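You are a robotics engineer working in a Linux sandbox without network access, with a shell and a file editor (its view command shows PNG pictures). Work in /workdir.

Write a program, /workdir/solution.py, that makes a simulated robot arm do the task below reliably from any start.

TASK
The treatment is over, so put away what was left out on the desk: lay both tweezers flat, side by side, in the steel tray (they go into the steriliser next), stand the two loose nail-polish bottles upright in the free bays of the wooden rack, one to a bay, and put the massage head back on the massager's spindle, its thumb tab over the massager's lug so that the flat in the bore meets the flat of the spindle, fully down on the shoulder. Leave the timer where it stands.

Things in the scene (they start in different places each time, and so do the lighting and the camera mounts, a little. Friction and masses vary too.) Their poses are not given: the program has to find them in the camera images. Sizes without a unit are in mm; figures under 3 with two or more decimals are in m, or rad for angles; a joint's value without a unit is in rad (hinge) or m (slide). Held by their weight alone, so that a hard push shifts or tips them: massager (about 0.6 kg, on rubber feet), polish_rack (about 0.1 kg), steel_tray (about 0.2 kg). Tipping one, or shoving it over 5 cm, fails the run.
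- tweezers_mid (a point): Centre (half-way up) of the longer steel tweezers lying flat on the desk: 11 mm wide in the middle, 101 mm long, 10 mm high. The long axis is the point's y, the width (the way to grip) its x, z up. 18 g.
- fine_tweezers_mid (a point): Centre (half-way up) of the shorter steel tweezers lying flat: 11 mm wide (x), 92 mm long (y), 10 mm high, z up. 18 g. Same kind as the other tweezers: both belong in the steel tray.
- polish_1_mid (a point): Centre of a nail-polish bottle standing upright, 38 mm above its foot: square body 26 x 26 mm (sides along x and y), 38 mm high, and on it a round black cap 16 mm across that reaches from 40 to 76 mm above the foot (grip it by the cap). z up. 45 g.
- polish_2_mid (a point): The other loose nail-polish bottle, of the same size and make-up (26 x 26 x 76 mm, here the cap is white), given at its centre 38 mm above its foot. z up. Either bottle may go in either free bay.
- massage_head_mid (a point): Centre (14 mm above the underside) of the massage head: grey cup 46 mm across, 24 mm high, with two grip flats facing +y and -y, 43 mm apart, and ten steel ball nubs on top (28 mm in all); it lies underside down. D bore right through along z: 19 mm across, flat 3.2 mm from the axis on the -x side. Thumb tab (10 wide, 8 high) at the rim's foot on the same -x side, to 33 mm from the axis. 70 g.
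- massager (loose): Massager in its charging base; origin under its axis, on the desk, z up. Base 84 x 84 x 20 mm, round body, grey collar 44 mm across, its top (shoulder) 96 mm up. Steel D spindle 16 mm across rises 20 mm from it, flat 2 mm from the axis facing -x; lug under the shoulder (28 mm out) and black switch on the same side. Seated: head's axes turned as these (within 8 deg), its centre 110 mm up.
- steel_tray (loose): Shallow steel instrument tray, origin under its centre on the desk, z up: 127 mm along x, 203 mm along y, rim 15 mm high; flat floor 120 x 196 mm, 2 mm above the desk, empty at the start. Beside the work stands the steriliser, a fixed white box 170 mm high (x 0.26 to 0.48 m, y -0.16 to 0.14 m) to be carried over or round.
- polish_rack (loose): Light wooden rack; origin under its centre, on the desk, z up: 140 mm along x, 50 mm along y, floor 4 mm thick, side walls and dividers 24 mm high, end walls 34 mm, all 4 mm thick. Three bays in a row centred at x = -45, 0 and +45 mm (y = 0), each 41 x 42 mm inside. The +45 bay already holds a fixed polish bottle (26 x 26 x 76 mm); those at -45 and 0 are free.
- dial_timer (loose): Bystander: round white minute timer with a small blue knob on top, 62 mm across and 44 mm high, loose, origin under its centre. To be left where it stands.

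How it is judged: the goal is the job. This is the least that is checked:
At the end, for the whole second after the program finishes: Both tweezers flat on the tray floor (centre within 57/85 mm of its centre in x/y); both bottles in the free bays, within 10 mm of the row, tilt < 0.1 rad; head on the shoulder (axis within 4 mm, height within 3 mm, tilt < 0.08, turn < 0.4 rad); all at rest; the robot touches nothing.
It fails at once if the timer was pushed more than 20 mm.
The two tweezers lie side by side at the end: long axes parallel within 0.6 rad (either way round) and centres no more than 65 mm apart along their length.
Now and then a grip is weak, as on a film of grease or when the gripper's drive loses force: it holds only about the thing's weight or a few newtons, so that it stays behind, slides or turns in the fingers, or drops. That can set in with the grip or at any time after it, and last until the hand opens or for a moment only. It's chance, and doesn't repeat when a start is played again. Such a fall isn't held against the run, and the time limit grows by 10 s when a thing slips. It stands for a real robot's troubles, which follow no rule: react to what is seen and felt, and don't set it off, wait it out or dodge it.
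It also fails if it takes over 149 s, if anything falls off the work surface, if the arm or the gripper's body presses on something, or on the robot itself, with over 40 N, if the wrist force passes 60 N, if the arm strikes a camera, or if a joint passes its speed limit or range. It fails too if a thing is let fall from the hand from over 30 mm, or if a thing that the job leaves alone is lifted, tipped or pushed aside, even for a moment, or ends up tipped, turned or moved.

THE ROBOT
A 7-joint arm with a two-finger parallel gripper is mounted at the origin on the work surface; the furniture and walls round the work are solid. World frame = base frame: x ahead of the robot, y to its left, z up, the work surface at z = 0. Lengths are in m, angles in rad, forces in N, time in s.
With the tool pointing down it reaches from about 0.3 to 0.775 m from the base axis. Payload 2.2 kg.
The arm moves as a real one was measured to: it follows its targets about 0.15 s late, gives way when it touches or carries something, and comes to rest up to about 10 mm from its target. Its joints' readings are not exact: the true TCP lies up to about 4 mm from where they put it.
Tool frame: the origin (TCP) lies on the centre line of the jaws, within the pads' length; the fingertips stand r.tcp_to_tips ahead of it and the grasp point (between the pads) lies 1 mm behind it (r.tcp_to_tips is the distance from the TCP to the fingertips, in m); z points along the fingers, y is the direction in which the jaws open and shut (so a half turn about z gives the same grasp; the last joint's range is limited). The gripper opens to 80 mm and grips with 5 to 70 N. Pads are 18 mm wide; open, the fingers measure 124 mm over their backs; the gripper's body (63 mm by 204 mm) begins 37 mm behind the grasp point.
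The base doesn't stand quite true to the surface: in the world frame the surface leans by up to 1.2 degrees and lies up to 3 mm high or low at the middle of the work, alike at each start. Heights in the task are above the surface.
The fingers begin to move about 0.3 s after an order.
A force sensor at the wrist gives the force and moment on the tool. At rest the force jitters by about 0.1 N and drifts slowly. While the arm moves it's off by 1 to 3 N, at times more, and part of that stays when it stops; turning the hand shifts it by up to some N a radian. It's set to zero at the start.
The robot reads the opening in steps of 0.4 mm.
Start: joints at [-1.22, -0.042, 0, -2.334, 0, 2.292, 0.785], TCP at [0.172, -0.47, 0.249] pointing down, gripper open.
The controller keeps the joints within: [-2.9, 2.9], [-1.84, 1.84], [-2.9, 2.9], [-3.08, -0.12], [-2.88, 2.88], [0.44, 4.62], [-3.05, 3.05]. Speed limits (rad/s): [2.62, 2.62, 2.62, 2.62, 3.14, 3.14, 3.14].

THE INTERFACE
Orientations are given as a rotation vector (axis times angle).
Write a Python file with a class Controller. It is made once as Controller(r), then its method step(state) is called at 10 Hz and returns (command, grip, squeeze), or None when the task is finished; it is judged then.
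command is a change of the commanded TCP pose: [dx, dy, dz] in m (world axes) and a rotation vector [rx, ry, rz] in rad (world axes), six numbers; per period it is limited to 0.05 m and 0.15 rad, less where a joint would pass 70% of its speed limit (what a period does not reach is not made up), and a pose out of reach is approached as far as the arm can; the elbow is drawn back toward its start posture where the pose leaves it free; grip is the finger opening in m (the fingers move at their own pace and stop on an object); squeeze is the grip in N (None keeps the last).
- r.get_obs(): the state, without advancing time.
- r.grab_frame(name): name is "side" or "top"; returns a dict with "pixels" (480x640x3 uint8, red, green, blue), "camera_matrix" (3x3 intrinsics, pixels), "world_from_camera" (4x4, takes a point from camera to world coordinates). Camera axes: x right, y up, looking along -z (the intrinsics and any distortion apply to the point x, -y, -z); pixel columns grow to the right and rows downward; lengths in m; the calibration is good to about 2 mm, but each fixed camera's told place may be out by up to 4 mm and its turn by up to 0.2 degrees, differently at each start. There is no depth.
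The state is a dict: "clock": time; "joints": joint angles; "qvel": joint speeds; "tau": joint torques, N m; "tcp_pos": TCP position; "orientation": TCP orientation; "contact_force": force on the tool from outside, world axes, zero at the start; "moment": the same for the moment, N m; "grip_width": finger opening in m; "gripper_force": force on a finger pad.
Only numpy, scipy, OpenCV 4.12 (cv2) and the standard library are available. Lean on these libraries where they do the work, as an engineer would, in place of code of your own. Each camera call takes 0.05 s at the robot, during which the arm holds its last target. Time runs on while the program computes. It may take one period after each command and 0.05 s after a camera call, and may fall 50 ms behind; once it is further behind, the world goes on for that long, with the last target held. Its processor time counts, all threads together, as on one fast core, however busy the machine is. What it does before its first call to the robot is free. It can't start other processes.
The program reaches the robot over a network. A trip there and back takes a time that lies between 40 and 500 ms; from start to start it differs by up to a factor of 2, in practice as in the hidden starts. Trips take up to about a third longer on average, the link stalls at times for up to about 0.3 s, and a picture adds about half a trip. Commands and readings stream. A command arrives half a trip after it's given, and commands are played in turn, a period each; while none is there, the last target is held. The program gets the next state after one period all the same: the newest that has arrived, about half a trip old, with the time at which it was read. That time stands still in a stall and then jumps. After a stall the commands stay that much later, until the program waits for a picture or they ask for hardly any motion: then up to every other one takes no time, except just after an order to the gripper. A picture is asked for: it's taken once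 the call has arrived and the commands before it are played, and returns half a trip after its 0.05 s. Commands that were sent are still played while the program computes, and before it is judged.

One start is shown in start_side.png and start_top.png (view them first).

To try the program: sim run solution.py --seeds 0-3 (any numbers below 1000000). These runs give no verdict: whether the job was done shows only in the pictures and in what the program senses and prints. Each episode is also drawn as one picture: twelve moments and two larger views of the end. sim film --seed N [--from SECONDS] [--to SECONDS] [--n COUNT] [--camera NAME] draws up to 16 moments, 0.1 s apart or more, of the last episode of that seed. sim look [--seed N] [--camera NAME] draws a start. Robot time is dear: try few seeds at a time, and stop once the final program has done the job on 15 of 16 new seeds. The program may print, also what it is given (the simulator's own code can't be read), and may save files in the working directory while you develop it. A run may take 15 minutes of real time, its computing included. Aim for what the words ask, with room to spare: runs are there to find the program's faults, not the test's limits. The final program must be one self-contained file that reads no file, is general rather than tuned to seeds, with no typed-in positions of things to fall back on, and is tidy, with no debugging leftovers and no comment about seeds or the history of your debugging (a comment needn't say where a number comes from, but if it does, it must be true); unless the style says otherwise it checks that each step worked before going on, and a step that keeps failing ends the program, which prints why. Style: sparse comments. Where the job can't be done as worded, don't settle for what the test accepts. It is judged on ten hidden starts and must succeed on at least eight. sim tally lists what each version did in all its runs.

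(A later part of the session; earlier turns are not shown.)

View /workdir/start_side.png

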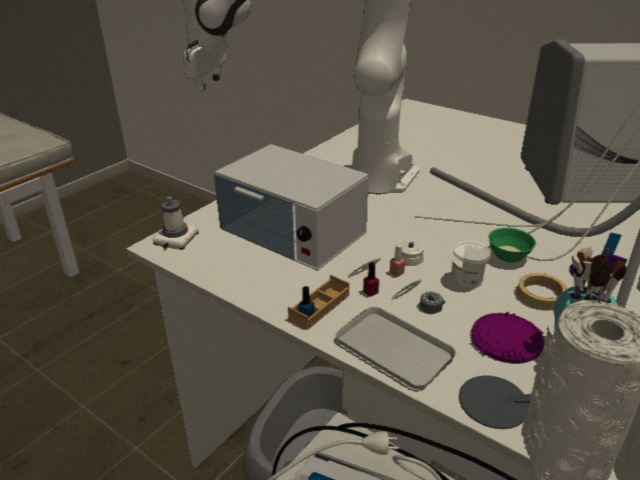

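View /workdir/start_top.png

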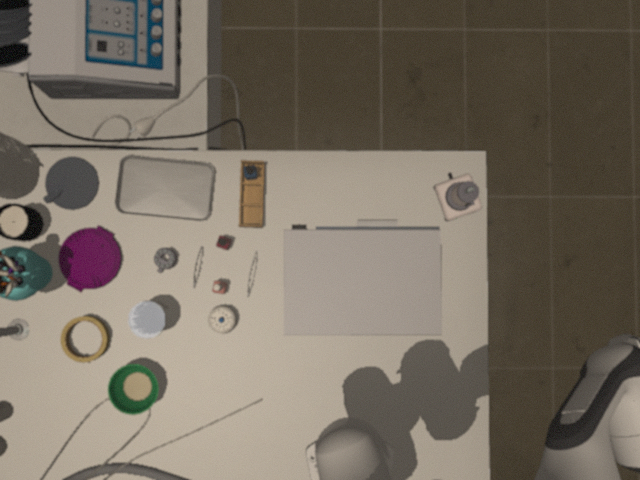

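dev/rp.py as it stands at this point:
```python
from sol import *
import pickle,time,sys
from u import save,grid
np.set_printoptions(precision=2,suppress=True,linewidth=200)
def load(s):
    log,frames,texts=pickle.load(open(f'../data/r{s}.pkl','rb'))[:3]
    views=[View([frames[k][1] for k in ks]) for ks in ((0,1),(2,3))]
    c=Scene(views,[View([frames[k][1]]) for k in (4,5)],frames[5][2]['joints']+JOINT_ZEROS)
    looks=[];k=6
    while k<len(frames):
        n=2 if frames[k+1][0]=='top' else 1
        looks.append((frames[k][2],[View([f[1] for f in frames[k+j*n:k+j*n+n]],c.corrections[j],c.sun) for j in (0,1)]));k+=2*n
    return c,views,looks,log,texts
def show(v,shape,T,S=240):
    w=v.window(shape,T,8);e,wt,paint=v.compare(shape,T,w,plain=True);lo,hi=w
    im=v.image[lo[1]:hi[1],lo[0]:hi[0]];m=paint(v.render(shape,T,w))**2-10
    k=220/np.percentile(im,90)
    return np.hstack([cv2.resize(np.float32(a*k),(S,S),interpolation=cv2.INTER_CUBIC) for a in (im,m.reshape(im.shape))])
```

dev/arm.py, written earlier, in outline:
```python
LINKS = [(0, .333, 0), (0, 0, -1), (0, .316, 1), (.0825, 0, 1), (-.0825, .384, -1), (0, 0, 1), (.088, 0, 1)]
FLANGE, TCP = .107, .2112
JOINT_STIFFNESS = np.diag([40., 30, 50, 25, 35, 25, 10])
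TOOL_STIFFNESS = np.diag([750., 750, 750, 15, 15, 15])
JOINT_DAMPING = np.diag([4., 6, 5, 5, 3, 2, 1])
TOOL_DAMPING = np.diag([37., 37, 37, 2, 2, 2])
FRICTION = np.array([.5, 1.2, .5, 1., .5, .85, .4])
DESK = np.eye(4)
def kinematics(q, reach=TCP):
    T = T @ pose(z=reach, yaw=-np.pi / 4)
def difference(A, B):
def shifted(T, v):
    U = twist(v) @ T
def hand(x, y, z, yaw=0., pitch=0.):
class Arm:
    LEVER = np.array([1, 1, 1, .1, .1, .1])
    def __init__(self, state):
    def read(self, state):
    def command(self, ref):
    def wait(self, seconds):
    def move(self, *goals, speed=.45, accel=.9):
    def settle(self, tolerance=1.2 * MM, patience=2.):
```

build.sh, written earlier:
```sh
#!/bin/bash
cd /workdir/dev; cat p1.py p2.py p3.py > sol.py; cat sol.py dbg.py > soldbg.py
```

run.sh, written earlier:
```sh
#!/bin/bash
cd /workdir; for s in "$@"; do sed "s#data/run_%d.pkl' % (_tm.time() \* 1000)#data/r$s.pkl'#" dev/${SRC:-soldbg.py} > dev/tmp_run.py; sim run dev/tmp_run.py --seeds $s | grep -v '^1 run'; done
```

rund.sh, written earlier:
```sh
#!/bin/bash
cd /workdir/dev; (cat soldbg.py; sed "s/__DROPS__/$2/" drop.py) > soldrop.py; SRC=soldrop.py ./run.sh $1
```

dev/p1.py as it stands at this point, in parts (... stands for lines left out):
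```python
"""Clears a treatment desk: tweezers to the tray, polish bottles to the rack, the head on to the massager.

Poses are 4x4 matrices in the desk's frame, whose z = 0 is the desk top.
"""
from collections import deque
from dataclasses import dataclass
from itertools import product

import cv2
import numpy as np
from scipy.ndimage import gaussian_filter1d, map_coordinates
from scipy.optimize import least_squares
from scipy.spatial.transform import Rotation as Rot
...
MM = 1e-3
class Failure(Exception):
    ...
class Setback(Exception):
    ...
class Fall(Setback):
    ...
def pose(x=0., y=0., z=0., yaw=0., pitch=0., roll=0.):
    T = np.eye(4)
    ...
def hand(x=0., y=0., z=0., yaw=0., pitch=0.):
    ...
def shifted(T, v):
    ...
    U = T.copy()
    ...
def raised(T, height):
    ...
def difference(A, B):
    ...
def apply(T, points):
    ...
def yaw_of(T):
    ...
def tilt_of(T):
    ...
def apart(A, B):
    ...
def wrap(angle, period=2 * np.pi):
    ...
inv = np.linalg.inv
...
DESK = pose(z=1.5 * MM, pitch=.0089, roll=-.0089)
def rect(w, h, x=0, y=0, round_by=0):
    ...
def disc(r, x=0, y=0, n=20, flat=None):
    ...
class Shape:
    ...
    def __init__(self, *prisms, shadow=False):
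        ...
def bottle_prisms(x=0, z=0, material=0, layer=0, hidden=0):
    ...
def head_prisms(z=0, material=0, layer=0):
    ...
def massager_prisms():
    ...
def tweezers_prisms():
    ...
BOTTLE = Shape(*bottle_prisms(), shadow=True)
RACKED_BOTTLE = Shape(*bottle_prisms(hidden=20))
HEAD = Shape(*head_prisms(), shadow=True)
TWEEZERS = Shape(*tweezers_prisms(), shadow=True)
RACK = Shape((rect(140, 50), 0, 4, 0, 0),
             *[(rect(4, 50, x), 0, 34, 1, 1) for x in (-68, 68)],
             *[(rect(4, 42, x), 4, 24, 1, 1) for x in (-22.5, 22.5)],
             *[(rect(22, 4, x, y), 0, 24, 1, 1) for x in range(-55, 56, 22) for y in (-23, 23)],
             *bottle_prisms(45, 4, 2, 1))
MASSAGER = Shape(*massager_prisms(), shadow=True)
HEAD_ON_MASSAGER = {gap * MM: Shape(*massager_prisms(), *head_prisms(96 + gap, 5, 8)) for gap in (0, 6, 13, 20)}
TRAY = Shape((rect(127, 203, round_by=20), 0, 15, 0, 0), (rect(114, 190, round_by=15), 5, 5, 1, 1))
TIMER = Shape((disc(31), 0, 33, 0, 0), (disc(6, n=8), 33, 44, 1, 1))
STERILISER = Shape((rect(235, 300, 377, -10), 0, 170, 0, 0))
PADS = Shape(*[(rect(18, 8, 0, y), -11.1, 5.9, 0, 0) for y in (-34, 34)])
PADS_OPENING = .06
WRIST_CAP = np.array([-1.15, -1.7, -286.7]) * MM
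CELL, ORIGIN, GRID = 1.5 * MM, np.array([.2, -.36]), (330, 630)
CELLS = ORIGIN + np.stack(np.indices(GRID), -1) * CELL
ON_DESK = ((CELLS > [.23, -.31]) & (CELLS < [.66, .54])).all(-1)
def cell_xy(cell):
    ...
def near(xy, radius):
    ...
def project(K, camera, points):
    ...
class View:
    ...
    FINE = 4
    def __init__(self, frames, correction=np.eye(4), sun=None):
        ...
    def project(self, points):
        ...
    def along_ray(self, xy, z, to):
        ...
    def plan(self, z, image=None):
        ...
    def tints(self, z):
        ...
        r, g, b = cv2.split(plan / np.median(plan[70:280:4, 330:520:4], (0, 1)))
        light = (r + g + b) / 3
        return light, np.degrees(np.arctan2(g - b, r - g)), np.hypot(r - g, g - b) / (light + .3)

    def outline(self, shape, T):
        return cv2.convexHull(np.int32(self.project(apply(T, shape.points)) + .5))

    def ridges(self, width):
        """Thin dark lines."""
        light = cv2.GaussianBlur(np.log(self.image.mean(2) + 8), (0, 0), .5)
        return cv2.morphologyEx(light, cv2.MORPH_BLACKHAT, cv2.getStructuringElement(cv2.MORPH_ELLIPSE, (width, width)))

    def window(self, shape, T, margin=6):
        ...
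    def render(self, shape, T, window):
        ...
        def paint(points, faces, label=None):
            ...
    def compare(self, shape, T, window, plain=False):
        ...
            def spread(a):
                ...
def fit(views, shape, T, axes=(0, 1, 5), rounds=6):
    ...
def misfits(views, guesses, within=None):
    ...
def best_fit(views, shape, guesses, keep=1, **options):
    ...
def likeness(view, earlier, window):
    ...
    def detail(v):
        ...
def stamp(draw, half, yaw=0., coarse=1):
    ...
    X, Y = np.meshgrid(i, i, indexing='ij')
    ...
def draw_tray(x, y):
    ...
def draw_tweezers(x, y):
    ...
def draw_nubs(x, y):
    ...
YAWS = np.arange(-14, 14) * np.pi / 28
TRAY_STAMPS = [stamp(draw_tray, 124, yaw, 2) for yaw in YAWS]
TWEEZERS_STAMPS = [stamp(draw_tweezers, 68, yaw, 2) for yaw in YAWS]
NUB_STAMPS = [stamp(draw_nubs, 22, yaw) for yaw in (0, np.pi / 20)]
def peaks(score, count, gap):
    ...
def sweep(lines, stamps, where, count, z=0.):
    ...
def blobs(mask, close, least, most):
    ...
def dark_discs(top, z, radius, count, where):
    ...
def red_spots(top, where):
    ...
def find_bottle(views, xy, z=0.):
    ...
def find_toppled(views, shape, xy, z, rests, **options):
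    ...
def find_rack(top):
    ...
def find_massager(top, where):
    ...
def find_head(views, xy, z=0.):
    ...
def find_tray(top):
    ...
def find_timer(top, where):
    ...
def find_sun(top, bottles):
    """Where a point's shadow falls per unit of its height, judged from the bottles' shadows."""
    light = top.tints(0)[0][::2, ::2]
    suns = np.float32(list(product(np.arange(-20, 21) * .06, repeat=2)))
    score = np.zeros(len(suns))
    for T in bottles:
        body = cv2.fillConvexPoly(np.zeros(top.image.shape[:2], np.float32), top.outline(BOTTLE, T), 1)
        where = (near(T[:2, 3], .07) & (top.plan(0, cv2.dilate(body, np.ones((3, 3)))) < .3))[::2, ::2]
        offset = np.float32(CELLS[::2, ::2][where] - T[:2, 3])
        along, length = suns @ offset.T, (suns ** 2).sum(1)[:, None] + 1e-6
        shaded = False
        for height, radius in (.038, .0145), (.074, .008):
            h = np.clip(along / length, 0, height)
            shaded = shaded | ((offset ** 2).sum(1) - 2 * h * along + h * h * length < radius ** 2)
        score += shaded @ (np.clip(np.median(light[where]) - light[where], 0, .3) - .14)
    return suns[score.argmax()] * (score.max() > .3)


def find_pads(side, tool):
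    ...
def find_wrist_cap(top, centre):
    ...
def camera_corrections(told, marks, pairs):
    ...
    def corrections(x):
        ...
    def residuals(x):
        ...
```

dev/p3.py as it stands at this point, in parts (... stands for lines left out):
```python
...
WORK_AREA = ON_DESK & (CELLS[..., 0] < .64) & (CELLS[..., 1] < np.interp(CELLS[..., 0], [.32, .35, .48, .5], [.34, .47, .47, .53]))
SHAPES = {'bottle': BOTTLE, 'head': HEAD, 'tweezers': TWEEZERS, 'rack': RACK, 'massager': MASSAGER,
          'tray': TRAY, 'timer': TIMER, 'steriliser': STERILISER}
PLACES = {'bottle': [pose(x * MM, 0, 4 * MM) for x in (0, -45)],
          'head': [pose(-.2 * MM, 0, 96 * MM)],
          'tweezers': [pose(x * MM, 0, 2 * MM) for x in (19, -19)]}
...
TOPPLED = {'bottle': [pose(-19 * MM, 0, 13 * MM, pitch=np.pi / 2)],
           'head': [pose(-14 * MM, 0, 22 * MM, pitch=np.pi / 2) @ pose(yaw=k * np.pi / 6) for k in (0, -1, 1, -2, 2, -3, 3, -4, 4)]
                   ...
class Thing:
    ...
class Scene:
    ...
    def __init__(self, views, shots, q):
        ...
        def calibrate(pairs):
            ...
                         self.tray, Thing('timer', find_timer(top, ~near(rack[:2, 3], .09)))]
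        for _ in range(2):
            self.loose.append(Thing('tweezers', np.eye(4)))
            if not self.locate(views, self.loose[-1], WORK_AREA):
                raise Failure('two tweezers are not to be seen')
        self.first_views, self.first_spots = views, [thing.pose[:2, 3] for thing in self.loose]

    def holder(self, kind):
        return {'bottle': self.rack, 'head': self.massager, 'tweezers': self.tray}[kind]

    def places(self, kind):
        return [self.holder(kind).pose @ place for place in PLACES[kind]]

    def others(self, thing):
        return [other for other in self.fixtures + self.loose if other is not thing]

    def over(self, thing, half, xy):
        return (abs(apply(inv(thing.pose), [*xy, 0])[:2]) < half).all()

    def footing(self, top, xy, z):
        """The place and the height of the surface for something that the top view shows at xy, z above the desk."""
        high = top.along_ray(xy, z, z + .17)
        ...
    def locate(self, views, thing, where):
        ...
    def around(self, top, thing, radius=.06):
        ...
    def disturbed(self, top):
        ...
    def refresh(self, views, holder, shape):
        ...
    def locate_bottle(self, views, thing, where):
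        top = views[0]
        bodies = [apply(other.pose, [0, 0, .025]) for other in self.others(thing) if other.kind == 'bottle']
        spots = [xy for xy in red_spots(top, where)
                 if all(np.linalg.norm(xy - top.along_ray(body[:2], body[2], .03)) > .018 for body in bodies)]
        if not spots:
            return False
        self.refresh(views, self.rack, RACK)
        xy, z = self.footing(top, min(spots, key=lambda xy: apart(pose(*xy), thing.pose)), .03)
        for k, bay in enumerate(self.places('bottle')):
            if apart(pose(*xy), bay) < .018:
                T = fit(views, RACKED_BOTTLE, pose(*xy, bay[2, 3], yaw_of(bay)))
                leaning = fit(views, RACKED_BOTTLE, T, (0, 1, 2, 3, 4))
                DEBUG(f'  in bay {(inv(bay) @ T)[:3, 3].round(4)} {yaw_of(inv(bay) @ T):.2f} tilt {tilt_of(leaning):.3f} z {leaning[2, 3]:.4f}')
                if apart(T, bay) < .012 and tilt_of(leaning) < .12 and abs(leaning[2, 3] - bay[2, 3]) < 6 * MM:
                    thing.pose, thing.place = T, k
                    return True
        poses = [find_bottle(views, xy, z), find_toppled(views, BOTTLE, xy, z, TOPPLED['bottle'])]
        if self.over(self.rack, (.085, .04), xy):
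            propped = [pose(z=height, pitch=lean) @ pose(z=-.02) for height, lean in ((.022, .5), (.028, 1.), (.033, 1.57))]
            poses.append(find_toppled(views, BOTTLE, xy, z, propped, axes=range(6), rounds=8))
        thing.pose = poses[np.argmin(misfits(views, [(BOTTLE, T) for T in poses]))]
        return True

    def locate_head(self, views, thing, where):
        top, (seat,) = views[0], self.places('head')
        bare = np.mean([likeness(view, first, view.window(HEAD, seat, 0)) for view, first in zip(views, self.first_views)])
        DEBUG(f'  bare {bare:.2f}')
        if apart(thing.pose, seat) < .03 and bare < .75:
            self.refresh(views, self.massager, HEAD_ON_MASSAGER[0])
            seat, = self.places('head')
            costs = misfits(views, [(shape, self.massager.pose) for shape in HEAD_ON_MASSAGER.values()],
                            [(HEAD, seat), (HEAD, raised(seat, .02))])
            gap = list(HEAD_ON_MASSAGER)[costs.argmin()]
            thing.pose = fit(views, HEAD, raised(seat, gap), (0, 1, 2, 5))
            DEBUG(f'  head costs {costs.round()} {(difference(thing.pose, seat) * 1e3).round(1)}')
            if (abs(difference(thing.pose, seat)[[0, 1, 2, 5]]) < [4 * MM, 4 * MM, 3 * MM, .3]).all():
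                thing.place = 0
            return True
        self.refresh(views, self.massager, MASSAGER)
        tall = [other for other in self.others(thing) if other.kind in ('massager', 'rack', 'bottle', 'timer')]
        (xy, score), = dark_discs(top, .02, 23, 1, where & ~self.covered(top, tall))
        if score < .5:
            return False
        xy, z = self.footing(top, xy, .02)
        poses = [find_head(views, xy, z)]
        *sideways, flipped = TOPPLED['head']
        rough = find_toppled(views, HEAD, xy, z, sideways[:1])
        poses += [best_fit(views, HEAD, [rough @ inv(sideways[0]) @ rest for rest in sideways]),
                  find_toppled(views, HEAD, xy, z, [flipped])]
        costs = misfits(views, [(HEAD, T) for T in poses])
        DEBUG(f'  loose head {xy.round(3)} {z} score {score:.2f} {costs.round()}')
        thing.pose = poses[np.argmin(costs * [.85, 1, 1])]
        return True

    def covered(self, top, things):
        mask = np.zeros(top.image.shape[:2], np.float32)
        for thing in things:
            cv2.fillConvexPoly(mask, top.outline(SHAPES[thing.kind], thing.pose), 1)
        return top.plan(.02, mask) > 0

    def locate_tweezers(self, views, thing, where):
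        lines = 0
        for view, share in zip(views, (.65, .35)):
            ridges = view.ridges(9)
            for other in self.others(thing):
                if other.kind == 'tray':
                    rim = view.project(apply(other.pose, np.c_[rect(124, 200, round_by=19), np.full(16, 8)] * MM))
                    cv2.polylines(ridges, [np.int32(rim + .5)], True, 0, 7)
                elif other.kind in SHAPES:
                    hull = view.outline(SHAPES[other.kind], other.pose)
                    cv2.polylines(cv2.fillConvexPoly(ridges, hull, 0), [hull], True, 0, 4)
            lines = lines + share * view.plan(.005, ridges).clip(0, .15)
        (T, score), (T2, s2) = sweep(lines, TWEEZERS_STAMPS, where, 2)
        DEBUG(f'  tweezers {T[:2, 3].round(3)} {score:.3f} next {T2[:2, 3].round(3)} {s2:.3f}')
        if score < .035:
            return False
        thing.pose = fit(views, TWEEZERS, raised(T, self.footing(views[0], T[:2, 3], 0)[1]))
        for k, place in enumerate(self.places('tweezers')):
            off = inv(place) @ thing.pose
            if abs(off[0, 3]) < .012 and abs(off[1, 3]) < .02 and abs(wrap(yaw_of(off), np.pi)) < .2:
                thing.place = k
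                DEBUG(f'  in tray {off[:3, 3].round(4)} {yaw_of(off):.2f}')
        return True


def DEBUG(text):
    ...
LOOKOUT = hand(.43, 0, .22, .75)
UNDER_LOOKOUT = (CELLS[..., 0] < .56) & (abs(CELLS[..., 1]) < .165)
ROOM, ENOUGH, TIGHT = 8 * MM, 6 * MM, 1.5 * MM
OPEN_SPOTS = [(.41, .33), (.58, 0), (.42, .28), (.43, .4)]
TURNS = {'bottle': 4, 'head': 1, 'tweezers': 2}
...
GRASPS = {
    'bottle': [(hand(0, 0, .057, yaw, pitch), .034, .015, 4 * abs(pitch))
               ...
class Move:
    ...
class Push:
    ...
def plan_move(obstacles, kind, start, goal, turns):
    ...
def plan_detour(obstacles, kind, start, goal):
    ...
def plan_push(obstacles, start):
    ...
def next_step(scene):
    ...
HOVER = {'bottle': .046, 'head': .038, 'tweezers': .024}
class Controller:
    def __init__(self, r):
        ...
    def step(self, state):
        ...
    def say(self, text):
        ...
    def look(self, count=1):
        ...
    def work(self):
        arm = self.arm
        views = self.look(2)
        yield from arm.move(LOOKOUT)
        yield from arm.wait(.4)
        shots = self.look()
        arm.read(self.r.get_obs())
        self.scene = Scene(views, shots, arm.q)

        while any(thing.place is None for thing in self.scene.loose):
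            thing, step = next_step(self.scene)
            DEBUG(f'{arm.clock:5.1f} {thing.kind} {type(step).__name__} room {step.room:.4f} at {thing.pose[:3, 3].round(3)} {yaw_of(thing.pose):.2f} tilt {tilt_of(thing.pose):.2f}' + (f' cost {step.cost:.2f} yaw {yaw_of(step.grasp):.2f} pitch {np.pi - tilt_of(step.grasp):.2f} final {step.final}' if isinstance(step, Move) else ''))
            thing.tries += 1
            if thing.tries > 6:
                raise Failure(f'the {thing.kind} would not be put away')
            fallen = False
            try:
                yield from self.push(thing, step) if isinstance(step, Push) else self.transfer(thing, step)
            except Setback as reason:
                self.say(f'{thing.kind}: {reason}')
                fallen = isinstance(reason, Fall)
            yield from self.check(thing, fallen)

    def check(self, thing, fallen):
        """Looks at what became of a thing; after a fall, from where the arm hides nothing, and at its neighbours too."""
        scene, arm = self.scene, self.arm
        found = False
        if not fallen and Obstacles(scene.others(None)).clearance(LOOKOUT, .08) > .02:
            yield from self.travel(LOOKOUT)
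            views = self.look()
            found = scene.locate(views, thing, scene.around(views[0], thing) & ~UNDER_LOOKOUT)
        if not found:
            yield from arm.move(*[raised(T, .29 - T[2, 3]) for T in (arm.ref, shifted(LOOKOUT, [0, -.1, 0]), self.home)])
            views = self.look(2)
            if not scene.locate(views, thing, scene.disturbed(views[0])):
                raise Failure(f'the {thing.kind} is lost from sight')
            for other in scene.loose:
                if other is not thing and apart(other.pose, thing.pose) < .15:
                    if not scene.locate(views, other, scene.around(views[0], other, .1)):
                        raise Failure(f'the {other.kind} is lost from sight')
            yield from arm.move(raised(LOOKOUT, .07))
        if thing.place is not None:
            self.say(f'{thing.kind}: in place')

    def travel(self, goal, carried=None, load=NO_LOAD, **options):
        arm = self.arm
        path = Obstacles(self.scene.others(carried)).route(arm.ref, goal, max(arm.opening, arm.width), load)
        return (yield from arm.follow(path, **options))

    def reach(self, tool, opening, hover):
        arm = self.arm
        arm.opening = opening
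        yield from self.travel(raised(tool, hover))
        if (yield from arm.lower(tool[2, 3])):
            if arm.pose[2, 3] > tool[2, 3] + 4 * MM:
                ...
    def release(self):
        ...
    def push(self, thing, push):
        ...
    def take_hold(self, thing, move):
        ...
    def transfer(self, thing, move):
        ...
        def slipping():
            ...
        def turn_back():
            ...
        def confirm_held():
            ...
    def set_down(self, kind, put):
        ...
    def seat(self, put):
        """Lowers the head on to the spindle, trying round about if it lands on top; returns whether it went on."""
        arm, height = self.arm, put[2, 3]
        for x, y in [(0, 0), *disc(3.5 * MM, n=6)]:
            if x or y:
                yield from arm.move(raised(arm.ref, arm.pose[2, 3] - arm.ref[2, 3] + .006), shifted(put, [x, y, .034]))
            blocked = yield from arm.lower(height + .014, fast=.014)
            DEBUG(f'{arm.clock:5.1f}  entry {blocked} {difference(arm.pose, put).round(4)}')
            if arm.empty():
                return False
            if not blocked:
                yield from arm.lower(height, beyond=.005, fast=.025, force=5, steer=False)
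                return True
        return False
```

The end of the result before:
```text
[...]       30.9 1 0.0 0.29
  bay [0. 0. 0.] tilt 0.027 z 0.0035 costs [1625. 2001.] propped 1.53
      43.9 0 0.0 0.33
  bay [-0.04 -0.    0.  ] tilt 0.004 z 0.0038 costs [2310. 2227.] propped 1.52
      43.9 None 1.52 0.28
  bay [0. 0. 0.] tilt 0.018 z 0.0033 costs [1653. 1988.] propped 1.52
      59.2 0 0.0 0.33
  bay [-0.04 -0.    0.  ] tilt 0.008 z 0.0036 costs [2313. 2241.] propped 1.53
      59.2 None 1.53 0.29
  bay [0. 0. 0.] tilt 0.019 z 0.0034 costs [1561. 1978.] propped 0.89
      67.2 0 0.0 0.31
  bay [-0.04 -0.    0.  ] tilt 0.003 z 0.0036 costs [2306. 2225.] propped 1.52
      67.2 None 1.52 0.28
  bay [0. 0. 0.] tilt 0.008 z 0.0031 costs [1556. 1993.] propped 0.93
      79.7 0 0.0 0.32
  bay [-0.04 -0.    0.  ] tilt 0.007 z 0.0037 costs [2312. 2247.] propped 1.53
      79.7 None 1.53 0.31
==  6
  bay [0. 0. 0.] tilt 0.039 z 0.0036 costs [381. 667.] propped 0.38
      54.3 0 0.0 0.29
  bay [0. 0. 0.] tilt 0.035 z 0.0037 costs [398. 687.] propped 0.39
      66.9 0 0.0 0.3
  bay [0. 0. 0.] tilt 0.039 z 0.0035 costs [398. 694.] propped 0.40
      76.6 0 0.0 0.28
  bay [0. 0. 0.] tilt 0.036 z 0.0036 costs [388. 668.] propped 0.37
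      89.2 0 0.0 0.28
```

```bash
cd /workdir/dev && sed -i 's/if costs\[1\] < costs\[0\] and tilt_of(propped) > .3:/if costs[1] < .8 * costs[0] and tilt_of(propped) > .3:/; s/elif tilt_of(leaning) > .12 or/elif tilt_of(leaning) > .18 or/' p3.py && ./build.sh && ./rund.sh 3 "{1:1.6}" 2>&1 | tail -60
```

```text
seed 3: ran (98.98 s, 3.08 s of it while the program computed)
  peaks (forces smoothed over 0.04 s; joint_speed as a share of its limit): {'wrist_N': 8.49, 'joint_speed': 0.55}
  printed:
      tweezers [0.393 0.331] 0.077 next [0.393 0.211] 0.062
      tweezers [0.393 0.211] 0.062 next [0.444 0.193] 0.014
      4.5 head Move room 0.0107 at [0.407 0.39  0.   ] 0.40 tilt 0.00 cost 1.74 yaw 0.40 pitch 0.00 final True
     10.4  gripped 0.0431 30.0 [-0.0003 -0.0002 -0.0009 -0.0028 -0.001  -0.0075]
     16.0  entry False [-0.0012  0.0008  0.0137  0.0102 -0.0055  0.0148]
     17.3  put True [-0.0011  0.0007  0.0007  0.0061 -0.004   0.0105]
      bare 0.41
      head costs [1813. 1978. 2159. 2085.] [-0.5  0.1  0.8  0.   0.  15.8]
     20.2 s  head: in place
     20.2 bottle Move room 0.0139 at [0.447 0.269 0.   ] -0.40 tilt 0.00 cost 0.83 yaw 0.13 pitch 0.00 final True
     25.2  gripped 0.0147 30.0 [-0.0005 -0.0003 -0.0005 -0.0075 -0.0046 -0.0186]
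     27.0 s    INJECTED DROP
     27.2 s    ** pad force 0.00 w 0.0174 at [0.543 0.203 0.1  ]
     27.7  put False [ 0.0003 -0.0001  0.0265  0.0015  0.0066 -0.0001]
     28.2 s  bottle: it fell out of the fingers
      bay [-0.0074 -0.0001  0.004 ] tilt 0.078 z 0.0022 costs [2098.  925.] propped 0.97
      tweezers [0.393 0.211] 0.071 next [0.342 0.229] 0.015
     37.0 bottle Move room 0.0080 at [0.536 0.188 0.018] 1.54 tilt 0.97 cost 2.14 yaw 1.28 pitch 0.59 final True
     41.8  gripped 0.0147 30.0 [ 0.     -0.0003 -0.     -0.0014 -0.0138 -0.0144]
     46.9  put True [ 0.0008  0.0003  0.0037  0.0023 -0.0017 -0.0007]
      bay [0.0018 0.0006 0.004 ] tilt 0.037 z 0.0020 costs [ 594. 1181.] propped 0.48
     49.7 s  bottle: in place
     49.7 bottle Move room 0.0140 at [0.364 0.268 0.   ] 0.17 tilt 0.00 cost 0.28 yaw 0.95 pitch 0.00 final True
     54.8  gripped 0.0147 29.9 [ 0.0002 -0.0011  0.0003 -0.0102 -0.009   0.0003]
     58.5  put True [-0.0001 -0.0002  0.0004 -0.0016 -0.0034  0.006 ]
      bay [-0.0453  0.0001  0.004 ] tilt 0.007 z 0.0032 costs [1185. 1493.] propped 0.50
     61.3 s  bottle: in place
     61.3 tweezers Move room 0.0165 at [0.394 0.332 0.   ] 1.49 tilt 0.00 cost 2.51 yaw -0.08 pitch 0.00 final True
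     66.3  gripped 0.0102 30.0 [-0.0005 -0.0001  0.0002 -0.0066 -0.0044 -0.0156]
     71.2  put True [ 0.0006  0.      0.0009 -0.0033 -0.0032 -0.0128]
      tweezers [0.567 0.394] 0.064 next [0.561 0.34 ] 0.018
      in tray [0.002  0.0002 0.    ] -0.02
     74.9 s  tweezers: in place
     74.9 tweezers Push room 0.0058 at [0.393 0.211 0.   ] 1.38 tilt 0.00
      tweezers [0.405 0.265] 0.075 next [0.393 0.166] 0.001
     83.1 tweezers Move room 0.0118 at [0.403 0.265 0.   ] 1.40 tilt 0.00 cost 2.63 yaw -0.17 pitch 0.00 final True
     88.3  gripped 0.0102 30.0 [-0.0003  0.0002  0.0003 -0.0045 -0.0048 -0.0144]
     93.4  put True [ 0.0006  0.0001  0.0007 -0.0035 -0.0043 -0.0149]
      tweezers [0.528 0.391] 0.065 next [0.522 0.445] 0.016
      in tray [ 0.0015 -0.0022  0.    ] -0.01
     96.9 s  tweezers: in place
     96.9 s  everything is put away
seed 3 drawn, picture: /workdir/pics/film_41_3.png
```

```bash
cd /workdir/dev && cat > t15.py <<'E'
from rp import *
for s in map(int,sys.argv[1:]):
    c,views,looks,log,texts=load(s)
    print('== ',s)
    for th,T in zip(c.loose,c.places('head')+c.places('bottle')+c.places('tweezers')): th.pose=T
    st,vs=looks[-1];t=time.time()
    print([(c.locate(vs,th,c.around(vs[0],th)&~UNDER_LOOKOUT),th.place) for th in c.loose],time.time()-t)
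E
OMP_NUM_THREADS=1 python3 t15.py 3 1 5 16 17 2 0
cat > off.py <<'E'
_C3 = Controller
class Controller(_C3):
    def seat(s, put):
        return super().seat(shifted(put, __OFF__))
E
(cat soldbg.py; sed 's/__OFF__/[-.0035,.0035,0]/' off.py | sed 's/return super().seat(shifted(put, \(.*\)))/put = shifted(put, \1); yield from s.arm.move(raised(put, .038)); return (yield from super().seat(put))/') > soloff.py; tail -4 soloff.py; SRC=soloff.py ./run.sh 7
```

```text
  tweezers [0.39 0.33] 0.077 next [0.39 0.21] 0.062
  tweezers [0.39 0.21] 0.062 next [0.44 0.19] 0.014
==  3
  bare 0.41
  head costs [1816. 1984. 2167. 2097.] [-0.5  0.1  0.8  0.   0.  16.2]
  bay [0. 0. 0.] tilt 0.033 z 0.0020 costs [ 941. 1525.] propped 0.48
  bay [-0.05  0.    0.  ] tilt 0.004 z 0.0034 costs [1194. 1501.] propped 0.52
  tweezers [0.57 0.39] 0.062 next [0.56 0.34] 0.017
  in tray [ 0. -0.  0.] -0.02
  tweezers [0.53 0.39] 0.065 next [0.52 0.45] 0.016
  in tray [ 0. -0.  0.] -0.01
[(True, 0), (True, 0), (True, 1), (True, 0), (True, 1)] 1.0312256813049316
  tweezers [0.4  0.21] 0.075 next [0.39 0.33] 0.074
  tweezers [0.39 0.33] 0.074 next [0.44 0.33] 0.022
==  1
  bare 0.44
  head costs [2583. 2688. 2729. 2650.] [ 0.5 -0.5 -0.3  0.   0.  -7.4]
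  bay [0. 0. 0.] tilt 0.016 z 0.0030 costs [1544. 1950.] propped 0.94
  bay [-0.04  0.    0.  ] tilt 0.029 z 0.0032 costs [2344. 2268.] propped 1.48
  tweezers [0.58 0.43] 0.077 next [0.56 0.48] 0.020
  in tray [ 0. -0.  0.] -0.02
  tweezers [0.54 0.41] 0.072 next [0.53 0.47] 0.015
  in tray [ 0. -0.  0.] -0.03
[(True, 0), (True, 0), (True, 1), (True, 0), (True, 1)] 1.1034598350524902
  tweezers [0.39 0.33] 0.074 next [0.4  0.21] 0.071
  tweezers [0.4  0.21] 0.071 next [0.46 0.23] 0.018
==  5
  bare 0.52
  head costs [1781. 2035. 2146. 2043.] [ 0.4  1.   0.5  0.   0.  12.6]
  bay [0. 0. 0.] tilt 0.081 z 0.0020 costs [ 700. 1098.] propped 0.50
  bay [-0.04  0.    0.  ] tilt 0.031 z 0.0030 costs [551. 910.] propped 0.51
  tweezers [0.58 0.41] 0.071 next [0.57 0.36] 0.022
  in tray [ 0. -0.  0.] -0.02
  tweezers [0.54 0.41] 0.064 next [0.53 0.36] 0.016
  in tray [ 0. -0.  0.] -0.02
[(True, 0), (True, 0), (True, 1), (True, 0), (True, 1)] 1.1739826202392578
  tweezers [0.38 0.33] 0.087 next [0.4  0.21] 0.067
  tweezers [0.4  0.21] 0.067 next [0.45 0.23] 0.016
==  16
  bare 0.39
  head costs [1583. 1605. 1762. 1824.] [  1.7  -1.2  -0.1   0.    0.  -19.2]
  bay [0. 0. 0.] tilt 0.008 z 0.0031 costs [1556. 1993.] propped 0.93
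  bay [-0.04 -0.    0.  ] tilt 0.007 z 0.0037 costs [2312. 2247.] propped 1.53
  tweezers [0.58 0.4 ] 0.073 next [0.59 0.45] 0.020
  in tray [ 0. -0.  0.] -0.02
  tweezers [0.54 0.4 ] 0.070 next [0.53 0.35] 0.021
  in tray [ 0. -0.  0.] -0.04
[(True, 0), (True, 0), (True, 1), (True, 0), (True, 1)] 1.0688252449035645
  tweezers [0.39 0.33] 0.081 next [0.4  0.21] 0.058
  tweezers [0.4  0.21] 0.058 next [0.46 0.22] 0.020
==  17
  bare 0.61
  head costs [1681. 1774. 1831. 1765.] [  1.2   1.7   0.1   0.    0.  -12.9]
  bay [0.   0.01 0.  ] tilt 0.018 z 0.0032 costs [1743. 1658.] propped 1.56
  bay [-0.04  0.    0.  ] tilt 0.083 z 0.0025 costs [ 700. 1000.] propped 0.46
  tweezers [0.58 0.39] 0.082 next [0.58 0.45] 0.016
  in tray [0. 0. 0.] -0.04
  tweezers [0.54 0.39] 0.070 next [0.55 0.44] 0.017
  in tray [ 0. -0.  0.] -0.01
[(True, 0), (True, 0), (True, 1), (True, 0), (True, 1)] 1.2206170558929443
  tweezers [0.4  0.33] 0.095 next [0.39 0.21] 0.083
  tweezers [0.39 0.21] 0.083 next [0.45 0.23] 0.048
==  2
  bare 0.44
  head costs [2786. 2904. 2910. 2876.] [  1.    1.   -1.4   0.    0.  -10.7]
  bay [-0.  0.  0.] tilt 0.015 z 0.0024 costs [2166. 2391.] propped 1.53
  bay [-0.05  0.    0.  ] tilt 0.025 z 0.0025 costs [2728. 2334.] propped 1.57
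  tweezers [0.57 0.39] 0.074 next [0.57 0.34] 0.017
  in tray [ 0. -0.  0.] -0.03
  tweezers [0.53 0.39] 0.066 next [0.53 0.45] 0.019
  in tray [ 0. -0.  0.] -0.02
[(True, 0), (True, 0), (True, 1), (True, 0), (True, 1)] 1.188356876373291
  tweezers [0.39 0.33] 0.087 next [0.38 0.21] 0.075
  tweezers [0.38 0.21] 0.075 next [0.43 0.22] 0.029
==  0
  bare 0.45
  head costs [1941. 2161. 2194. 2163.] [ 0.2  1.7 -1.   0.   0.   6.9]
  bay [0. 0. 0.] tilt 0.005 z 0.0029 costs [ 859. 1367.] propped 0.42
  bay [-0.05  0.    0.  ] tilt 0.008 z 0.0029 costs [2467. 2393.] propped 1.58
  tweezers [0.58 0.39] 0.062 next [0.56 0.34] 0.010
  in tray [-0. -0.  0.] -0.01
  tweezers [0.54 0.39] 0.058 next [0.54 0.45] 0.021
  in tray [-0. -0.  0.] -0.01
[(True, 0), (True, 0), (True, 1), (True, 0), (True, 1)] 1.2668397426605225
_C3 = Controller
class Controller(_C3):
    def seat(s, put):
        put = shifted(put, [-.0035,.0035,0]); yield from s.arm.move(raised(put, .038)); return (yield from super().seat(put))
seed 7: ran (81.71 s, 2.81 s of it while the program computed)
  peaks (forces smoothed over 0.04 s; joint_speed as a share of its limit): {'wrist_N': 9.8, 'joint_speed': 0.57}
  printed:
      tweezers [0.396 0.334] 0.086 next [0.39  0.211] 0.073
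      tweezers [0.39  0.211] 0.073 next [0.441 0.229] 0.020
      4.7 bottle Move room 0.0107 at [0.405 0.392 0.   ] 0.13 tilt 0.00 cost 0.61 yaw 0.40 pitch 0.00 final True
     10.9  gripped 0.0147 30.0 [-0.0005 -0.0006 -0.0007 -0.0026 -0.0023 -0.0081]
     14.6  put True [ 0.0004  0.0006  0.0003  0.0006 -0.0012  0.0115]
      bay [0.0014 0.0023 0.004 ] tilt 0.016 z 0.0030 costs [ 520. 1113.] propped 0.45
     17.5 s  bottle: in place
     17.5 bottle Move room 0.0128 at [0.352 0.273 0.   ] -0.45 tilt 0.00 cost 0.62 yaw 0.33 pitch 0.00 final True
     22.7  gripped 0.0147 30.0 [ 0.0001 -0.0006 -0.0005 -0.0056 -0.0051  0.0006]
     26.5  put True [-0.0005 -0.0001  0.0005  0.0032 -0.001   0.0035]
      bay [-0.0457  0.      0.004 ] tilt 0.003 z 0.0038 costs [2028. 2376.] propped 1.02
     29.2 s  bottle: in place
     29.2 tweezers Move room 0.0165 at [0.399 0.332 0.   ] 1.47 tilt 0.00 cost 2.41 yaw -0.11 pitch 0.00 final True
     34.4  gripped 0.0102 30.0 [-0.0006 -0.0002 -0.0004 -0.0051 -0.0043 -0.0155]
     39.0  put True [ 0.0007  0.      0.001  -0.0026 -0.0027 -0.0133]
      tweezers [0.579 0.421] 0.076 next [0.591 0.475] 0.015
      in tray [0.0016 0.0006 0.    ] -0.02
     42.5 s  tweezers: in place
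     42.5 head Move room 0.0100 at [0.447 0.271 0.   ] -0.44 tilt 0.00 cost 4.96 yaw 1.65 pitch 0.00 final True
     47.8  gripped 0.0442 30.0 [-0.0001 -0.0003  0.      0.0001 -0.0013  0.0006]
     53.4  entry False [-0.0003 -0.0027  0.0136  0.0031 -0.0067  0.0138]
     55.0  put True [-0.0034  0.0005  0.0004 -0.0007 -0.0068  0.015 ]
      bare 0.48
      head costs [1901. 2204. 2359. 2279.] [-0.3  1.   0.1  0.   0.  -2.9]
     59.1 s  head: in place
     59.1 tweezers Push room 0.0066 at [0.391 0.211 0.   ] -1.37 tilt 0.00
      tweezers [0.39  0.256] 0.075 next [0.393 0.166] 0.006
     67.2 tweezers Move room 0.0114 at [0.39  0.256 0.   ] -1.56 tilt 0.00 cost 2.25 yaw 0.01 pitch 0.00 final True
     72.0  gripped 0.0102 30.0 [-0.0004  0.0002 -0.0004 -0.0058 -0.0039 -0.0151]
     76.3  put True [ 0.0006 -0.0001  0.0009 -0.0042 -0.0042 -0.0131]
      tweezers [0.54  0.424] 0.071 next [0.54  0.481] 0.020
      in tray [ 0.0015 -0.      0.    ] -0.01
     79.7 s  tweezers: in place
     79.7 s  everything is put away
seed 7 drawn, picture: /workdir/pics/film_42_7.png
```

```bash
cd /workdir/dev && python3 - <<'E'
s=open('p1.py').read()
s=s.replace('''    def ridges(self, width):''','''    def mask(self, posed):
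        """The pixels that any (shape, pose) covers."""
        mask = np.zeros(self.image.shape[:2], np.float32)
        for shape, T in posed:
            cv2.fillConvexPoly(mask, self.outline(shape, T), 1)
        return mask

    def patched(self, later, posed):
        """This view with some shapes put in from a later one."""
        view = copy(self)
        view.image = np.where(self.mask(posed)[..., None], later.image, self.image)
        return view

    def ridges(self, width):''')
s=s.replace("from collections import deque\n","from collections import deque\nfrom copy import copy\n")
s=s.replace('''        body = cv2.fillConvexPoly(np.zeros(top.image.shape[:2], np.float32), top.outline(BOTTLE, T), 1)
        where = (near(T[:2, 3], .07) & (top.plan(0, cv2.dilate(body, np.ones((3, 3)))) < .3))[::2, ::2]
''','''        body = cv2.dilate(top.mask([(BOTTLE, T)]), np.ones((3, 3)))
        where = (near(T[:2, 3], .07) & (top.plan(0, body) < .3))[::2, ::2]
''')
open('p1.py','w').write(s)
s=open('p3.py').read()
old=s[s.index("    def covered("):s.index("    def locate_tweezers")]
s=s.replace(old,"")
s=s.replace('''        tall = [other for other in self.others(thing) if other.kind in ('massager', 'rack', 'bottle', 'timer')]
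        (xy, score), = dark_discs(top, .02, 23, 1, where & ~self.covered(top, tall))
''','''        tall = top.mask(self.neighbours(thing, 'massager', 'rack', 'bottle', 'timer'))
        (xy, score), = dark_discs(top, .02, 23, 1, where & (top.plan(.02, tall) == 0))
''')
s=s.replace('''    def over(self, thing, half, xy):''','''    def neighbours(self, thing, *kinds):
        return [(SHAPES[other.kind], other.pose) for other in self.others(thing) if other.kind in kinds]

    def over(self, thing, half, xy):''')
s=s.replace('''        top = views[0]
        bodies = [apply(other.pose, [0, 0, .025]) for other in self.others(thing) if other.kind == 'bottle']
        spots = [xy for xy in red_spots(top, where)
                 if all(np.linalg.norm(xy - top.along_ray(body[:2], body[2], .03)) > .018 for body in bodies)]
''','''        top, twin = views[0], self.neighbours(thing, 'bottle')
        body = apply(twin[0][1], [0, 0, .025])
        spots = [xy for xy in red_spots(top, where) if np.linalg.norm(xy - top.along_ray(body[:2], body[2], .03)) > .018]
''')
s=s.replace('''        propped = find_toppled(views, BOTTLE, xy, z, PROPPED, empty=self.first_views, axes=range(6), rounds=5)
''','''        empty = [first.patched(view, twin) for first, view in zip(self.first_views, views)]
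        propped = find_toppled(views, BOTTLE, xy, z, PROPPED, empty=empty, axes=range(6), rounds=5)
''').replace("(BOTTLE, propped)], empty=self.first_views)","(BOTTLE, propped)], empty=empty)")
s=s.replace("disc(3.5 * MM, n=6)","disc(5 * MM, n=6)")

old=s[s.index("    def check(self"):s.index("    def travel(")]
new='''    def check(self, thing, fallen):
        """Looks at what became of a thing; after a fall, from where the arm hides nothing, and at its neighbours too."""
        scene, arm = self.scene, self.arm
        found = False
        if not fallen and Obstacles(scene.others(None)).clearance(LOOKOUT, .08) > .02:
            yield from self.travel(LOOKOUT)
            views = self.look()
            found = scene.locate(views, thing, scene.around(views[0], thing) & ~UNDER_LOOKOUT)
        if not found:
            yield from arm.move(*[raised(T, .29 - T[2, 3]) for T in (arm.ref, shifted(LOOKOUT, [0, -.1, 0]), self.home)])
            views = self.look(2)
            if not scene.locate(views, thing, scene.disturbed(views[0])):
                raise Failure(f'the {thing.kind} is lost from sight')
            self.recheck(views, [other for other in scene.loose
                                 if other is not thing and apart(other.pose, thing.pose) < .15])
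            yield from arm.move(raised(LOOKOUT, .07))
        if thing.place is not None:
            self.say(f'{thing.kind}: in place')
        if scene.done():
            self.recheck(views, [other for other in scene.loose if other is not thing])

    def recheck(self, views, things):
        for thing in things:
            if not self.scene.locate(views, thing, self.scene.around(views[0], thing, .1)):
                raise Failure(f'the {thing.kind} is lost from sight')

'''
s=s.replace(old,new)
s=s.replace("while any(thing.place is None for thing in self.scene.loose):","while not self.scene.done():")
s=s.replace('''    def holder(self, kind):''','''    def done(self):
        return all(thing.place is not None for thing in self.loose)

    def holder(self, kind):''')
open('p3.py','w').write(s)
E
./build.sh; OMP_NUM_THREADS=1 python3 t15.py 903 3 1 5 16 17 2 0 | grep -v "tweez\|in tray\|bare"
cat > off.py <<'E'
_C3 = Controller
class Controller(_C3):
    n = 0
    def seat(s, put):
        s.n += 1
        if s.n == 1:
            put = shifted(put, [.006,.006,0]); yield from s.arm.move(raised(put, .038))
        return (yield from super().seat(put))
    def check(s, thing, fallen):
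        yield from super().check(thing, fallen)
        if thing.kind == 'head' and s.n == 1: thing.place = None; s.say('FORCED REDO')
E
cat soldbg.py off.py > soloff.py;  SRC=soloff.py ./run.sh 8
```

```text
==  903
  head costs [1766. 1935. 2124. 2048.] [-0.6  0.   0.7  0.   0.  14.4]
  bay [-0.01  0.    0.  ] tilt 0.013 z 0.0031 costs [1812.  831.] propped 0.94
  bay [-0.05 -0.    0.  ] tilt 0.007 z 0.0038 costs [346. 843.] propped 0.43
[(True, 0), (True, None), (True, 1), (True, 0), (True, 1)] 0.9663119316101074
==  3
  head costs [1816. 1984. 2167. 2097.] [-0.5  0.1  0.8  0.   0.  16.2]
  bay [0. 0. 0.] tilt 0.033 z 0.0020 costs [ 572. 1145.] propped 0.51
  bay [-0.05  0.    0.  ] tilt 0.004 z 0.0034 costs [396. 695.] propped 0.51
[(True, 0), (True, 0), (True, 1), (True, 0), (True, 1)] 0.9778153896331787
==  1
  head costs [2583. 2688. 2729. 2650.] [ 0.5 -0.5 -0.3  0.   0.  -7.4]
  bay [0. 0. 0.] tilt 0.016 z 0.0030 costs [ 690. 1119.] propped 0.48
  bay [-0.04  0.    0.  ] tilt 0.029 z 0.0032 costs [583. 814.] propped 0.61
[(True, 0), (True, 0), (True, 1), (True, 0), (True, 1)] 1.0155680179595947
==  5
  head costs [1781. 2035. 2146. 2043.] [ 0.4  1.   0.5  0.   0.  12.6]
  bay [0. 0. 0.] tilt 0.081 z 0.0020 costs [527. 921.] propped 0.39
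  bay [-0.04  0.    0.  ] tilt 0.031 z 0.0030 costs [329. 688.] propped 0.51
[(True, 0), (True, 0), (True, 1), (True, 0), (True, 1)] 1.0560038089752197
==  16
  head costs [1583. 1605. 1762. 1824.] [  1.7  -1.2  -0.1   0.    0.  -19.2]
  bay [0. 0. 0.] tilt 0.008 z 0.0031 costs [ 633. 1084.] propped 0.44
  bay [-0.04 -0.    0.  ] tilt 0.007 z 0.0037 costs [492. 792.] propped 0.49
[(True, 0), (True, 0), (True, 1), (True, 0), (True, 1)] 1.0599298477172852
==  17
  head costs [1681. 1774. 1831. 1765.] [  1.2   1.7   0.1   0.    0.  -12.9]
  bay [0.   0.01 0.  ] tilt 0.018 z 0.0032 costs [405. 682.] propped 0.41
  bay [-0.04  0.    0.  ] tilt 0.083 z 0.0025 costs [466. 768.] propped 0.46
[(True, 0), (True, 0), (True, 1), (True, 0), (True, 1)] 1.187798023223877
==  2
  head costs [2786. 2904. 2910. 2876.] [  1.    1.   -1.4   0.    0.  -10.7]
  bay [-0.  0.  0.] tilt 0.015 z 0.0024 costs [ 972. 1565.] propped 0.51
  bay [-0.05  0.    0.  ] tilt 0.025 z 0.0025 costs [608. 759.] propped 0.46
[(True, 0), (True, 0), (True, 1), (True, 0), (True, 1)] 1.2084543704986572
==  0
  head costs [1941. 2161. 2194. 2163.] [ 0.2  1.7 -1.   0.   0.   6.9]
  bay [0. 0. 0.] tilt 0.005 z 0.0029 costs [ 639. 1125.] propped 0.42
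  bay [-0.05  0.    0.  ] tilt 0.008 z 0.0029 costs [501. 825.] propped 0.50
[(True, 0), (True, 0), (True, 1), (True, 0), (True, 1)] 1.3162484169006348
seed 8: ran (115.6 s, 4.28 s of it while the program computed)
  peaks (forces smoothed over 0.04 s; joint_speed as a share of its limit): {'wrist_N': 8.86, 'joint_speed': 0.57}
  printed:
      tweezers [0.39  0.331] 0.082 next [0.384 0.214] 0.058
      tweezers [0.384 0.214] 0.058 next [0.438 0.205] 0.022
      4.5 bottle Move room 0.0143 at [0.403 0.392 0.   ] 0.11 tilt 0.00 cost 1.14 yaw -0.16 pitch 0.00 final True
     10.7  gripped 0.0147 30.0 [-0.0003 -0.0004 -0.0009 -0.0041 -0.0023 -0.0083]
     16.7  put True [ 0.0005  0.0002  0.0002  0.0087 -0.0053  0.0146]
      bay [0.0014 0.0015 0.004 ] tilt 0.066 z 0.0022 costs [409. 833.] propped 0.51
     20.1 s  bottle: in place
     20.1 bottle Move room 0.0133 at [0.442 0.269 0.   ] -0.28 tilt 0.00 cost 1.67 yaw 2.08 pitch 0.00 final True
     26.0  gripped 0.0147 30.0 [ 0.0002 -0.001  -0.0003 -0.007  -0.0021  0.0029]
     31.3  put True [ 0.0006  0.0009 -0.      0.0119 -0.0043 -0.002 ]
      bay [-0.0442  0.0026  0.004 ] tilt 0.030 z 0.0026 costs [308. 648.] propped 0.42
     35.4 s  bottle: in place
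     35.4 tweezers Move room 0.0165 at [0.394 0.332 0.   ] -1.41 tilt 0.00 cost 2.21 yaw 0.16 pitch 0.00 final True
     40.4  gripped 0.0102 30.0 [-0.0003 -0.0002 -0.0004 -0.0043 -0.003  -0.0104]
     44.7  put True [ 0.0004 -0.0002  0.001  -0.0048 -0.0028 -0.0153]
      tweezers [0.573 0.427] 0.075 next [0.567 0.373] 0.017
      in tray [ 0.0015 -0.0004  0.    ] -0.03
     48.3 s  tweezers: in place
     48.3 head Move room 0.0068 at [0.351 0.27  0.   ] -0.48 tilt 0.00 cost 3.57 yaw 0.57 pitch 0.00 final True
     53.0  gripped 0.0442 30.0 [ 0.0001 -0.0003  0.0001 -0.0044 -0.0047  0.0024]
     56.9  entry True [-0.0003 -0.0002  0.0204 -0.0003 -0.0042  0.0009]
     58.9  entry True [-0.0054  0.0003  0.02    0.0005 -0.002   0.0002]
     60.8  entry False [-0.0043 -0.0049  0.0143 -0.0003  0.0034  0.003 ]
     62.0  put True [0.0016 0.0012 0.001  0.0007 0.0017 0.0032]
      bare 0.53
      head costs [1607. 1751. 1873. 1841.] [ 1.2  0.7  0.9  0.   0.  -6.1]
     64.7 s  head: in place
     64.7 s  FORCED REDO
     64.7 head Move room 0.0110 at [0.559 0.205 0.097] -0.11 tilt 0.00 cost 1.26 yaw -0.11 pitch 0.00 final True
     69.2  gripped 0.0431 30.0 [-0.002  -0.0006 -0.0015  0.0002 -0.0028 -0.0038]
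     69.3 s    ** pad force 2.48 w 0.0435 at [0.557 0.204 0.114]
     72.2 s  head: put back, as the grip gave way
      bare 0.52
      head costs [1635. 1769. 1853. 1817.] [ 1.3  1.3  1.   0.   0.  -4. ]
     73.9 s  head: in place
     73.9 s  FORCED REDO
     73.9 head Move room 0.0110 at [0.559 0.205 0.097] -0.10 tilt 0.00 cost 1.26 yaw -0.10 pitch 0.00 final True
     78.5  gripped 0.0431 30.0 [-0.0017 -0.001  -0.0014 -0.0031 -0.0039  0.0011]
     80.8  entry False [ 0.0003 -0.0002  0.0145 -0.0052 -0.0015  0.006 ]
     82.1  put True [ 0.      0.0002  0.0006 -0.0033 -0.0019  0.006 ]
      bare 0.55
      head costs [1623. 1767. 1908. 1851.] [0.4 1.4 1.1 0.  0.  4.1]
     84.9 s  head: in place
     84.9 tweezers Push room 0.0096 at [0.383 0.213 0.   ] 1.47 tilt 0.00
      tweezers [0.381 0.259] 0.073 next [0.435 0.244] 0.009
     92.5 tweezers Move room 0.0112 at [0.383 0.258 0.   ] -1.61 tilt 0.00 cost 2.51 yaw -0.04 pitch 0.00 final True
     97.0  gripped 0.0102 30.0 [-0.0004  0.0003 -0.0004 -0.0052 -0.004  -0.0161]
     97.1 s    ** pad force 2.43 w 0.0106 at [0.383 0.258 0.009]
     98.1 s  tweezers: it slipped out of the fingers
      tweezers [0.384 0.259] 0.074 next [0.33  0.265] 0.020
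    100.1 tweezers Move room 0.0112 at [0.385 0.258 0.   ] -1.61 tilt 0.00 cost 2.51 yaw -0.04 pitch 0.00 final True
    104.6  gripped 0.0102 30.0 [-0.0002 -0.0002 -0.0005 -0.0055 -0.004  -0.0047]
    109.3  put True [ 0.0007 -0.      0.0009 -0.0024 -0.0031 -0.0112]
      tweezers [0.534 0.421] 0.067 next [0.528 0.475] 0.020
      in tray [ 0.0018 -0.0022  0.    ] -0.01
    112.8 s  tweezers: in place
      bare 0.55
      head costs [1625. 1761. 1902. 1848.] [0.4 1.4 1.2 0.  0.  3.5]
      bay [0.0015 0.0017 0.004 ] tilt 0.048 z 0.0023 costs [398. 818.] propped 0.49
      bay [-0.0442  0.0026  0.004 ] tilt 0.032 z 0.0025 costs [307. 663.] propped 0.44
      tweezers [0.573 0.424] 0.076 next [0.567 0.478] 0.019
      in tray [ 0.0013 -0.0016  0.    ] -0.03
    112.8 s  everything is put away
seed 8 drawn, picture: /workdir/pics/film_43_8.png
```

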